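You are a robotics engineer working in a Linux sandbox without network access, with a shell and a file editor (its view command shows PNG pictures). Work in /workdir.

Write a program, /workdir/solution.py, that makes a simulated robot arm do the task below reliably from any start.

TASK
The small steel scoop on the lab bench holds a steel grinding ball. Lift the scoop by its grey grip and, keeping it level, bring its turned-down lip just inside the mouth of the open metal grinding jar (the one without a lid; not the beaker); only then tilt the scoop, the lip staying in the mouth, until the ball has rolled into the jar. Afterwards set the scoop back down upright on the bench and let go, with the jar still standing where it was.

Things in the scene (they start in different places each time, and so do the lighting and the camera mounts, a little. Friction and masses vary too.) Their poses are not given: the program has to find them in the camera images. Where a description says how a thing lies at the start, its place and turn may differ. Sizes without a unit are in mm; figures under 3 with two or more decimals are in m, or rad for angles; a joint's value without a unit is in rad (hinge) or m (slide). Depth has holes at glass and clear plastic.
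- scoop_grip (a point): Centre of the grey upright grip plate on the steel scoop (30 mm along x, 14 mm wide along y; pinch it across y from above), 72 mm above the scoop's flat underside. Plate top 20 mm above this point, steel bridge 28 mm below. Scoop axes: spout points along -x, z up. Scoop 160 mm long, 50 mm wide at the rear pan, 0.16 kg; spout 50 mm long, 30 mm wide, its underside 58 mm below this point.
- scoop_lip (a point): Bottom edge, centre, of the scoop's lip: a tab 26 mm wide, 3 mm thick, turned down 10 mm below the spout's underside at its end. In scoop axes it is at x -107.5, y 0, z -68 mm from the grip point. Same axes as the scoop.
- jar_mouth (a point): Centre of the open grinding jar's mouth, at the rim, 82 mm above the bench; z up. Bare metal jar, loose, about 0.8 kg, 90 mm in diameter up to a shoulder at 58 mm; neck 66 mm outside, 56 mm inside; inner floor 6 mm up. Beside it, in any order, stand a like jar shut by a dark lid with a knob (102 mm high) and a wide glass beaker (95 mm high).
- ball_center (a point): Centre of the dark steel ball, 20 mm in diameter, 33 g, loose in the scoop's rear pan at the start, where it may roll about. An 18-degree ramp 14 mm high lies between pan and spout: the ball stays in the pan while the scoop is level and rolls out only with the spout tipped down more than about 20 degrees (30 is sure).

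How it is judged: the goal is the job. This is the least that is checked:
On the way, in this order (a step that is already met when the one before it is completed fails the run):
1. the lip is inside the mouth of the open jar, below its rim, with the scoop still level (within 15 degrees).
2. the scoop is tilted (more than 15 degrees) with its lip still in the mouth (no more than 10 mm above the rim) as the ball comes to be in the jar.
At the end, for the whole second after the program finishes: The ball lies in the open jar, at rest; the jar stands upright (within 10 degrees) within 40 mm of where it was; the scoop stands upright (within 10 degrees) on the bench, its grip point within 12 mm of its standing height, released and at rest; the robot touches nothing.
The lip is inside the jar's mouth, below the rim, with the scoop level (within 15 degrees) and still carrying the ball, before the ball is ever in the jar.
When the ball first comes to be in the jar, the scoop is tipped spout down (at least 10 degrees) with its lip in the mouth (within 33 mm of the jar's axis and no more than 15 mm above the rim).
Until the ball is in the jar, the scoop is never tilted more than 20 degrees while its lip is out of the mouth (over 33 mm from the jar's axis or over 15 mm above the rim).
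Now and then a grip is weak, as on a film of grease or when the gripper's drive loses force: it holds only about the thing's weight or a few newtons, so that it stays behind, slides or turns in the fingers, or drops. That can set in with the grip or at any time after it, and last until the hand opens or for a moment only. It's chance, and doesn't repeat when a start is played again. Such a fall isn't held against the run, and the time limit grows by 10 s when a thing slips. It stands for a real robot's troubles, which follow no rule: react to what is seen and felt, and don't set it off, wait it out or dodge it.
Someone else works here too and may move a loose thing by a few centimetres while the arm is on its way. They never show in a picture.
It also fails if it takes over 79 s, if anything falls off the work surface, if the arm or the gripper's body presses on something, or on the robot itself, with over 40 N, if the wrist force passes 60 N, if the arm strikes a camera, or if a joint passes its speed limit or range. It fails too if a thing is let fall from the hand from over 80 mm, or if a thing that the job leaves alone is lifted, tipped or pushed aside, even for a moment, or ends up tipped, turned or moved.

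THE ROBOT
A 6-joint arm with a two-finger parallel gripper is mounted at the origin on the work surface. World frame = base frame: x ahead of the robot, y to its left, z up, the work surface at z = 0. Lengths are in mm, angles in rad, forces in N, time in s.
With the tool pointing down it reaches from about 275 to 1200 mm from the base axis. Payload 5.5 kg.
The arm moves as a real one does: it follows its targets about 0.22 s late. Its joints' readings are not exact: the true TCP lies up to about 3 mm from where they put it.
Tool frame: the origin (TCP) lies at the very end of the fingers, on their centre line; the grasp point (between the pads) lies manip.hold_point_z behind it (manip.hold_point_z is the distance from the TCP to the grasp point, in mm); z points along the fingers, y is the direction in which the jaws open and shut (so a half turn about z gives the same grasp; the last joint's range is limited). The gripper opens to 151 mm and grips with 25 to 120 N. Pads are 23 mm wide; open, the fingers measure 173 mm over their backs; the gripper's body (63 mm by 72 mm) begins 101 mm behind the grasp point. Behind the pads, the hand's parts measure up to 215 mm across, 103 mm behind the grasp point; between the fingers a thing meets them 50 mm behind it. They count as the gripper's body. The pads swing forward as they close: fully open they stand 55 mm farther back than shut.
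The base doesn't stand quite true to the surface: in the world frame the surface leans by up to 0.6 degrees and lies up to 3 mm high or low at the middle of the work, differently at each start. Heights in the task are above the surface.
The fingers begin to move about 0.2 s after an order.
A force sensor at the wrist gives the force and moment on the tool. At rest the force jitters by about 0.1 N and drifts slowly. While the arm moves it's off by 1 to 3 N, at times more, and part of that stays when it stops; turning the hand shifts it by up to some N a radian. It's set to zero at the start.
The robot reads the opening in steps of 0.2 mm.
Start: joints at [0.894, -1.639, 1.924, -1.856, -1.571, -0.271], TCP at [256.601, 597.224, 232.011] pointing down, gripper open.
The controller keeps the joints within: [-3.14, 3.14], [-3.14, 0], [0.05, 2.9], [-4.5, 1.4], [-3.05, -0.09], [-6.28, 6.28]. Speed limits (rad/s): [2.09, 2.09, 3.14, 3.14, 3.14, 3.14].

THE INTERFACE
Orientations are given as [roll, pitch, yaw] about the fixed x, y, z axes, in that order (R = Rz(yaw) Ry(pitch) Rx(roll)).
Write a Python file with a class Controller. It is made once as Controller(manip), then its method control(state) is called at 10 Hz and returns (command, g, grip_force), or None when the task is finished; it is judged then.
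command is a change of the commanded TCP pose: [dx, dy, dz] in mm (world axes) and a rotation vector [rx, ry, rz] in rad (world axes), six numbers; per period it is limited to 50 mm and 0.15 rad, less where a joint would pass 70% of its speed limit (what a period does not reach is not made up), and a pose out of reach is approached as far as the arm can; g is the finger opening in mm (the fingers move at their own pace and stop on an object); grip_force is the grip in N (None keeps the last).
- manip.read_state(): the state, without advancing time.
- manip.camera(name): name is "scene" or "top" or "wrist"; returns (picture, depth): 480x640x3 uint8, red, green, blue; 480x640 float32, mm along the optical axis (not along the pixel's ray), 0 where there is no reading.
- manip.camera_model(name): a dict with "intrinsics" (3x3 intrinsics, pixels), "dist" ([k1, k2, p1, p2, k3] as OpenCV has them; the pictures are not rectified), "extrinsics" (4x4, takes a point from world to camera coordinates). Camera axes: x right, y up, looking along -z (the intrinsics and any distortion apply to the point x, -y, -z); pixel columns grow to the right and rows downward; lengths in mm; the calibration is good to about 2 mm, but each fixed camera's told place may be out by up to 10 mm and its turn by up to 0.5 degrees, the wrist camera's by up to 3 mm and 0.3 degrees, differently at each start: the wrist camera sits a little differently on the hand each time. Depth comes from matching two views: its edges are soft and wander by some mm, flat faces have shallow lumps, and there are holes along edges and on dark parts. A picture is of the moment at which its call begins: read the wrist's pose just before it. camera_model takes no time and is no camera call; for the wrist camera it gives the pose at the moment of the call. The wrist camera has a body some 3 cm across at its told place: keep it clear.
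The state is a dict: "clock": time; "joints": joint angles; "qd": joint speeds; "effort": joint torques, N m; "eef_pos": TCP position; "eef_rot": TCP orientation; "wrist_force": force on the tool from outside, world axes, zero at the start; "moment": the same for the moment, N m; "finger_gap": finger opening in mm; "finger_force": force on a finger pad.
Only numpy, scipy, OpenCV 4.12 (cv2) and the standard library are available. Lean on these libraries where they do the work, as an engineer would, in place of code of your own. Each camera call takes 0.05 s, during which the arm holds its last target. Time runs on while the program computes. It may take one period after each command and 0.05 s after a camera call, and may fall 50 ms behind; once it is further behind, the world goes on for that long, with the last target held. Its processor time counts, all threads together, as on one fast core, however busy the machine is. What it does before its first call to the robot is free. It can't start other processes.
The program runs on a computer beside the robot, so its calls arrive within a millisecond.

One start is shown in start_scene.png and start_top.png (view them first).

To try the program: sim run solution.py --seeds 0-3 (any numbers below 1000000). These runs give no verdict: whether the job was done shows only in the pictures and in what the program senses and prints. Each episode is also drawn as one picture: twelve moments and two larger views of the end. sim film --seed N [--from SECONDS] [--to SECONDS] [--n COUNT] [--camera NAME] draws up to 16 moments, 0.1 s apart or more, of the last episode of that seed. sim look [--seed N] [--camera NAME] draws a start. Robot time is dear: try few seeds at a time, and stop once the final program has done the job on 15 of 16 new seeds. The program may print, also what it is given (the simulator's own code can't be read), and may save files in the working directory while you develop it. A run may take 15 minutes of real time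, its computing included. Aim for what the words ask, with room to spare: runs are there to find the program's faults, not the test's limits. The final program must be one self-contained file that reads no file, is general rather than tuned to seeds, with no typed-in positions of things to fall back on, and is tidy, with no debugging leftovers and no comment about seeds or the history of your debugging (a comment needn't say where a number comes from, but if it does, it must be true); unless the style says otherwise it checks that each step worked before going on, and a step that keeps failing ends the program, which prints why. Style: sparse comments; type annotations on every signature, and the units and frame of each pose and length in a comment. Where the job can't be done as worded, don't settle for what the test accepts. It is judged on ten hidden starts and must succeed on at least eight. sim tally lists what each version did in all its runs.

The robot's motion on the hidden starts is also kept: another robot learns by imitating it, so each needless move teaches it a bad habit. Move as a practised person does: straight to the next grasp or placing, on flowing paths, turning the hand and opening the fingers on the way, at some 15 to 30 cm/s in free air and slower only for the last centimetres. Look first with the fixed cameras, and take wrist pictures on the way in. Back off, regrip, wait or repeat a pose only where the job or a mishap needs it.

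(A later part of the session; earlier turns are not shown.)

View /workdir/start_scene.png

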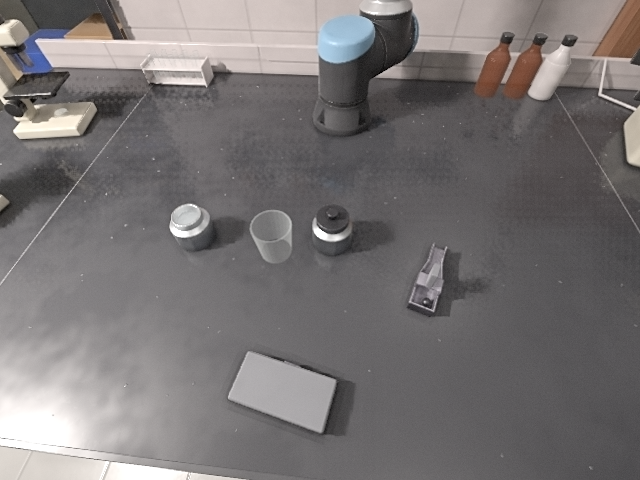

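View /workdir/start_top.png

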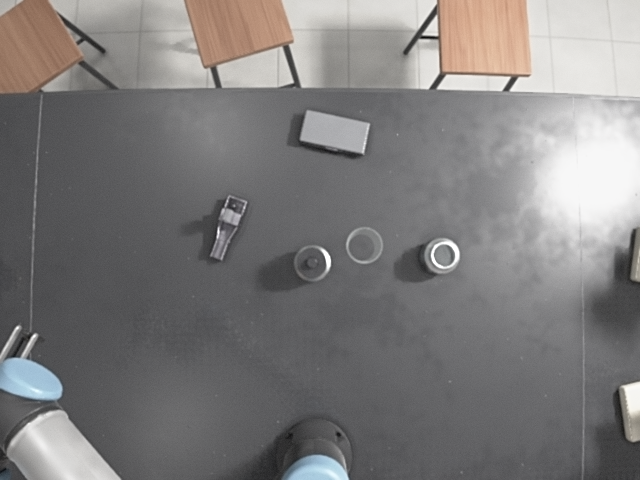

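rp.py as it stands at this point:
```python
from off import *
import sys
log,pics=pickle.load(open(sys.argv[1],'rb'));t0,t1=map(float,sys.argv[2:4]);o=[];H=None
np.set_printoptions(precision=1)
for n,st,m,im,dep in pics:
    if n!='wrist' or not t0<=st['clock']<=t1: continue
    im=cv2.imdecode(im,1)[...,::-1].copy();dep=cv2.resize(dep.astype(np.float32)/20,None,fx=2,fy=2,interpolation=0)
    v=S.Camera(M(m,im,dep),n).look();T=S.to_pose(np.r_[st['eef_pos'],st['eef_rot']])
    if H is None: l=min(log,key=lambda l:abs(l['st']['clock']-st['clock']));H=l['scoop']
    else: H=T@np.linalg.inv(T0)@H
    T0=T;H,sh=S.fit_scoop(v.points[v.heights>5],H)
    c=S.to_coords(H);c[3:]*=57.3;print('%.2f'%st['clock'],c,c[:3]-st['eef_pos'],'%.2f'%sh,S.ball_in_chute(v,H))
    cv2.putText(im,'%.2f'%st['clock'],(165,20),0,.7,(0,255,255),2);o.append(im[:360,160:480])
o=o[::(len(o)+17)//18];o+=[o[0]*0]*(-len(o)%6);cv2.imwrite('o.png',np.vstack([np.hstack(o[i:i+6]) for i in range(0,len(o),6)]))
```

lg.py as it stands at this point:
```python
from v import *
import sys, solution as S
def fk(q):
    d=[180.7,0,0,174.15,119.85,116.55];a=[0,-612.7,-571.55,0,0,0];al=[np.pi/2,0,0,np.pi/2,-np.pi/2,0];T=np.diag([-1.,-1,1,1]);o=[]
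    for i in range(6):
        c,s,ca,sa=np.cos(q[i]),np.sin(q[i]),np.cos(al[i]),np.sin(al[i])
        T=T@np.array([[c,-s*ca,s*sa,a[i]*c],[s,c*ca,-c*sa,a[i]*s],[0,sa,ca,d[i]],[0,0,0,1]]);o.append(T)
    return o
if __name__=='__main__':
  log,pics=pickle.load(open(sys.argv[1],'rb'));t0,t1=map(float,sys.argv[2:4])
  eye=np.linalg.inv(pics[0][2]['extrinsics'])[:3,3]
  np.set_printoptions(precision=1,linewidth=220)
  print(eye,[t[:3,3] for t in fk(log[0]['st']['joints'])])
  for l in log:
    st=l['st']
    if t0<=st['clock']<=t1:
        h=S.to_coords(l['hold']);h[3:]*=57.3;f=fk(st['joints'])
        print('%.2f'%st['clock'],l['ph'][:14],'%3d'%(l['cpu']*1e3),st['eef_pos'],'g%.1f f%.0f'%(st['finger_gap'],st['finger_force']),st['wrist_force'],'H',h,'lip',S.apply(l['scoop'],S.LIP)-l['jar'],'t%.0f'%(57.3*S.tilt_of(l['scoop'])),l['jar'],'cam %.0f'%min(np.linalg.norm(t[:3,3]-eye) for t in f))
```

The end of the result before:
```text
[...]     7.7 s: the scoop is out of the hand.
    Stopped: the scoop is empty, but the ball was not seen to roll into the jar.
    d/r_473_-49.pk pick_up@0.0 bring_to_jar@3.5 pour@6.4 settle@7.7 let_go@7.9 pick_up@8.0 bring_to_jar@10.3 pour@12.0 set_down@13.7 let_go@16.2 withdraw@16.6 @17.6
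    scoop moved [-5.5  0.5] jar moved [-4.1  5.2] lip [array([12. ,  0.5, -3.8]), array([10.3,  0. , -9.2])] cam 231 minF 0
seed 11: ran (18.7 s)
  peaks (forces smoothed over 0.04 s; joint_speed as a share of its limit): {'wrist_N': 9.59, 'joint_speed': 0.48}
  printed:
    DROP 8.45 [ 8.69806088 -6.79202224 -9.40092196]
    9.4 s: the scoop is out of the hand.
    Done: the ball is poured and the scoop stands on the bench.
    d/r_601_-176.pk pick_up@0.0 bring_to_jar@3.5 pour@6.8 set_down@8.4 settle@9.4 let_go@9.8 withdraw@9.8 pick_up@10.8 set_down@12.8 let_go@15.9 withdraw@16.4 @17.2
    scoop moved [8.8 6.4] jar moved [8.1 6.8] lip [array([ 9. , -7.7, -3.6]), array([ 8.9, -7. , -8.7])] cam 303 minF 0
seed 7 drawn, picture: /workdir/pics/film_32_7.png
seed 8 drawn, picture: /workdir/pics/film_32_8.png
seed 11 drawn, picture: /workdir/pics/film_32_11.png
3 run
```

```bash
cd /workdir; python3 rp.py d/r_473_-49.pk 7.0 9.5 >/dev/null; python3 lg.py d/r_410_-78.pk 7 12.2 | cut -c1-190; sim film --seed 8 --from 7.2 --to 8.4 --n 12 --camera top
```

View /workdir/o.png

View /workdir/pics/film_32_8.png

```text
[930.9  28.  595.3] [array([  0. ,   0. , 180.7]), array([-26. , -32.4, 792. ]), array([317.4, 395.1, 631. ]), array([181.7, 504.2, 631. ]), array([256.7, 597.6, 631. ]), array([256.7, 597.6
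7.10 pour/follow 125 [528.2 -45.4 139.2] g15.6 f0 [0.1 0.5 0.1] H [-0.3 -2.9 -3.   0.6 -0.1  0.2] lip [11.4  3.1 -7.1] t2 [419.5 -82.9  85.1] cam 443
7.25 pour/follow 155 [523.7 -46.5 146.1] g15.6 f0 [ 0.  -0.1  0.1] H [-0.3 -2.9 -3.   0.6 -0.1  0.2] lip [11.4  3.1 -7.1] t2 [419.5 -82.9  85.1] cam 474
7.40 pour/follow 105 [518.4 -48.  153.3] g9.2 f0 [ 0.2  0.2 -0.8] H [-0.3 -2.9 -3.   0.6 -0.1  0.2] lip [11.4  3.1 -7.1] t2 [419.5 -82.9  85.1] cam 508
7.55 settle 166 [512.5 -49.6 160. ] g0.0 f0 [-0.1 -0.   0.1] H [-0.3 -2.9 -3.   0.6 -0.1  0.2] lip [11.4  3.1 -7.1] t2 [419.5 -82.9  85.1] cam 533
7.70 settle   1 [506.3 -51.3 165.8] g-0.0 f0 [-1.4 -0.1 -0.1] H [-0.3 -2.9 -3.   0.6 -0.1  0.2] lip [11.4  3.1 -7.1] t2 [419.5 -82.9  85.1] cam 558
7.80 settle   1 [504.5 -52.1 167.9] g0.0 f0 [-1.  -0.   0.1] H [-0.3 -2.9 -3.   0.6 -0.1  0.2] lip [11.4  3.1 -7.1] t2 [419.5 -82.9  85.1] cam 566
7.90 let_go   1 [503.8 -52.5 168.9] g14.4 f0 [-0.8 -0.  -0.2] H [-0.3 -2.9 -3.   0.6 -0.1  0.2] lip [11.4  3.1 -7.1] t2 [419.5 -82.9  85.1] cam 570
8.00 pick_up/reach_ 214 [503.6 -52.6 169.3] g30.3 f0 [-0.7 -0.2  0.1] H [0. 0. 0. 0. 0. 0.] lip [13.9  2.7 -1.6] t27 [419.5 -82.9  85.1] cam 572
8.15 pick_up/reach_   3 [503.5 -52.5 169.3] g49.9 f0 [-1.9 -0.3 -0.5] H [0. 0. 0. 0. 0. 0.] lip [13.9  2.7 -1.6] t27 [419.5 -82.9  85.1] cam 572
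8.25 pick_up/reach_   3 [504.8 -52.1 168.1] g49.9 f0 [-1.7 -0.8 -0.3] H [0. 0. 0. 0. 0. 0.] lip [13.9  2.7 -1.6] t27 [419.5 -82.9  85.1] cam 565
8.35 pick_up/reach_   3 [507.6 -51.  165.7] g49.9 f0 [-1.1 -0.6 -1.2] H [0. 0. 0. 0. 0. 0.] lip [13.9  2.7 -1.6] t27 [419.5 -82.9  85.1] cam 550
8.45 pick_up/reach_  64 [511.9 -49.5 162.2] g49.9 f0 [-1.9  0.2 -0.1] H [0. 0. 0. 0. 0. 0.] lip [14.1  3.1 -2. ] t27 [419.5 -82.9  85.1] cam 527
8.60 pick_up/reach_  61 [521.3 -46.8 155.8] g49.9 f0 [-1.5  0.3  1. ] H [0. 0. 0. 0. 0. 0.] lip [14.5  3.6 -2. ] t28 [419.5 -82.9  85.1] cam 474
8.75 pick_up/reach_  58 [531.8 -43.8 148.9] g49.9 f0 [-1.3 -0.5  0.6] H [0. 0. 0. 0. 0. 0.] lip [14.6  4.2 -2.4] t28 [419.5 -82.9  85.1] cam 408
8.90 pick_up/reach_  47 [543.  -40.6 141.9] g49.9 f0 [-1.1 -0.2  0.8] H [0. 0. 0. 0. 0. 0.] lip [14.9  5.  -2.6] t28 [419.5 -82.9  85.1] cam 342
9.05 pick_up/reach_  64 [553.8 -37.5 133.7] g49.9 f0 [0.8 0.6 1.7] H [0. 0. 0. 0. 0. 0.] lip [15.2  5.5 -2.9] t28 [419.5 -82.9  85.1] cam 281
9.20 pick_up/reach_   3 [557.3 -36.6 114.9] g49.9 f0 [ 2.1  0.3 -1.7] H [0. 0. 0. 0. 0. 0.] lip [15.2  5.5 -2.9] t28 [419.5 -82.9  85.1] cam 249
9.30 pick_up/reach_   2 [556.2 -36.9 103.3] g49.9 f0 [ 0.7  0.3 -0.9] H [0. 0. 0. 0. 0. 0.] lip [15.2  5.5 -2.9] t28 [419.5 -82.9  85.1] cam 247
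9.40 pick_up/reach_   2 [553.9 -37.7  93.9] g49.9 f0 [-0.1  0.3 -0.7] H [0. 0. 0. 0. 0. 0.] lip [15.2  5.5 -2.9] t28 [419.5 -82.9  85.1] cam 250
9.50 pick_up/reach_   3 [551.4 -38.4  86.9] g49.9 f0 [-0.4 -0.3 -0.2] H [0. 0. 0. 0. 0. 0.] lip [15.2  5.5 -2.9] t28 [419.5 -82.9  85.1] cam 255
9.60 pick_up/reach_   3 [549.4 -39.1  82. ] g49.9 f0 [-0.6  0.6 -0.1] H [0. 0. 0. 0. 0. 0.] lip [15.2  5.5 -2.9] t28 [419.5 -82.9  85.1] cam 259
9.70 pick_up   0 [548.2 -39.5  79.1] g49.9 f0 [-0.5 -0.  -0.1] H [0. 0. 0. 0. 0. 0.] lip [15.2  5.5 -2.9] t28 [419.5 -82.9  85.1] cam 262
9.80 pick_up  47 [547.5 -39.7  77.6] g49.9 f0 [-0.5 -0.1 -0.1] H [0. 0. 0. 0. 0. 0.] lip [15.2  5.5 -2.9] t28 [419.5 -82.9  85.1] cam 263
9.95 pick_up  16 [547.1 -39.9  76.7] g43.6 f0 [-0.3 -0.1  0.2] H [0. 0. 0. 0. 0. 0.] lip [15.2  5.5 -2.9] t28 [419.5 -82.9  85.1] cam 264
10.05 pick_up   1 [547.  -39.9  76.4] g27.6 f0 [-0.2  0.   0. ] H [0. 0. 0. 0. 0. 0.] lip [15.2  5.5 -2.9] t28 [419.5 -82.9  85.1] cam 264
10.15 pick_up   1 [547.  -39.9  76.4] g12.5 f44 [ 1.3 -0.7  9.4] H [0. 0. 0. 0. 0. 0.] lip [15.2  5.5 -2.9] t28 [419.5 -82.9  85.1] cam 264
10.25 bring_to_jar/f 144 [547.3 -40.1  76.6] g11.3 f70 [-0.1  0.2  5.2] H [ 0.6 -2.6 -0.9  0.6  0.1 -0.6] lip [13.6  3.5 -2.8] t28 [421.7 -81.7  84.5] cam 264
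10.45 bring_to_jar/f  78 [547.3 -40.   76.8] g11.3 f70 [ 1.  -0.3  0.4] H [ 0.7 -2.6 -0.9  0.7  0.1 -0.8] lip [13.5  3.7 -3. ] t28 [421.7 -81.4  84.5] cam 264
10.60 bring_to_jar/f  52 [547.7 -39.2  80.5] g11.3 f70 [ 0.7  0.2 -3.1] H [ 0.4 -2.7 -0.8  0.7 -0.2 -1. ] lip [13.8  5.  -3.1] t26 [421.5 -81.6  84.6] cam 266
10.75 bring_to_jar/f  54 [548.  -38.7  91.5] g11.3 f70 [ 0.8  0.6 -3.3] H [ 0.5 -2.2 -0.7  0.2 -0.2 -0.7] lip [15.1  5.2 -0.6] t22 [421.1 -81.9  84.7] cam 274
10.90 bring_to_jar/f  75 [546.4 -39.  109.8] g11.3 f70 [ 0.6  0.7 -2.4] H [ 0.3 -2.2 -0.8  0.3 -0.1 -0.4] lip [15.6  5.   4.4] t15 [420.4 -82.1  85. ] cam 301
11.05 bring_to_jar/f  65 [542.3 -40.  131. ] g11.3 f70 [-0.7  0.3 -0.6] H [ 0.4 -2.2 -0.8  0.2 -0.1 -0.4] lip [15.8  5.3 10.3] t8 [419.7 -82.5  85.2] cam 345
11.20 bring_to_jar/f  84 [536.5 -38.6 144.8] g11.3 f70 [-2.2 -0.4  0.6] H [ 0.6 -2.1 -0.8  0.4 -0.   0.1] lip [15.3  4.7 14.1] t3 [419.1 -82.6  85.4] cam 383
11.35 bring_to_jar/f  78 [531.5 -35.6 145.5] g11.3 f70 [-1.1  0.  -0.9] H [ 0.6 -1.6 -0.7  0.2 -0.2  0.3] lip [13.6  4.7 10.6] t1 [419.1 -82.9  85.6] cam 401
11.50 bring_to_jar/f  88 [528.8 -33.9 140.6] g11.3 f70 [-0.6  0.1 -1.6] H [ 0.5 -1.7 -0.8 -0.  -0.1  0. ] lip [11.6  4.9  4.6] t0 [419.5 -82.9  85.6] cam 408
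11.65 bring_to_jar/s   1 [527.6 -33.3 135.3] g11.3 f70 [-0.5  0.2 -1.9] H [ 0.5 -1.7 -0.8 -0.  -0.1  0. ] lip [11.6  4.9  4.6] t0 [419.5 -82.9  85.6] cam 411
11.75 pour/follow 151 [527.3 -33.2 133.2] g11.3 f70 [-0.6 -0.3 -1.7] H [ 0.7 -1.4 -0.8  0.  -0.   0.2] lip [10.3  4.4 -3.8] t0 [420.  -82.4  85.5] cam 412
11.95 pour/follow  64 [527.2 -33.2 131.8] g11.3 f70 [ 0.4  0.4 -1.9] H [ 0.6 -1.1 -0.8 -0.1 -0.1  0.3] lip [10.4  4.2 -4.8] t0 [420.  -82.4  85.5] cam 413
12.10 pour/follow  44 [526.  -33.6 133.7] g11.3 f70 [ 0.8  0.6 -2.3] H [ 0.5 -2.3 -0.7  0.3 -0.1 -0.3] lip [ 9.9  4.8 -5.2] t2 [420.  -82.4  85.5] cam 423
picture: /workdir/pics/part_0_8.png
```

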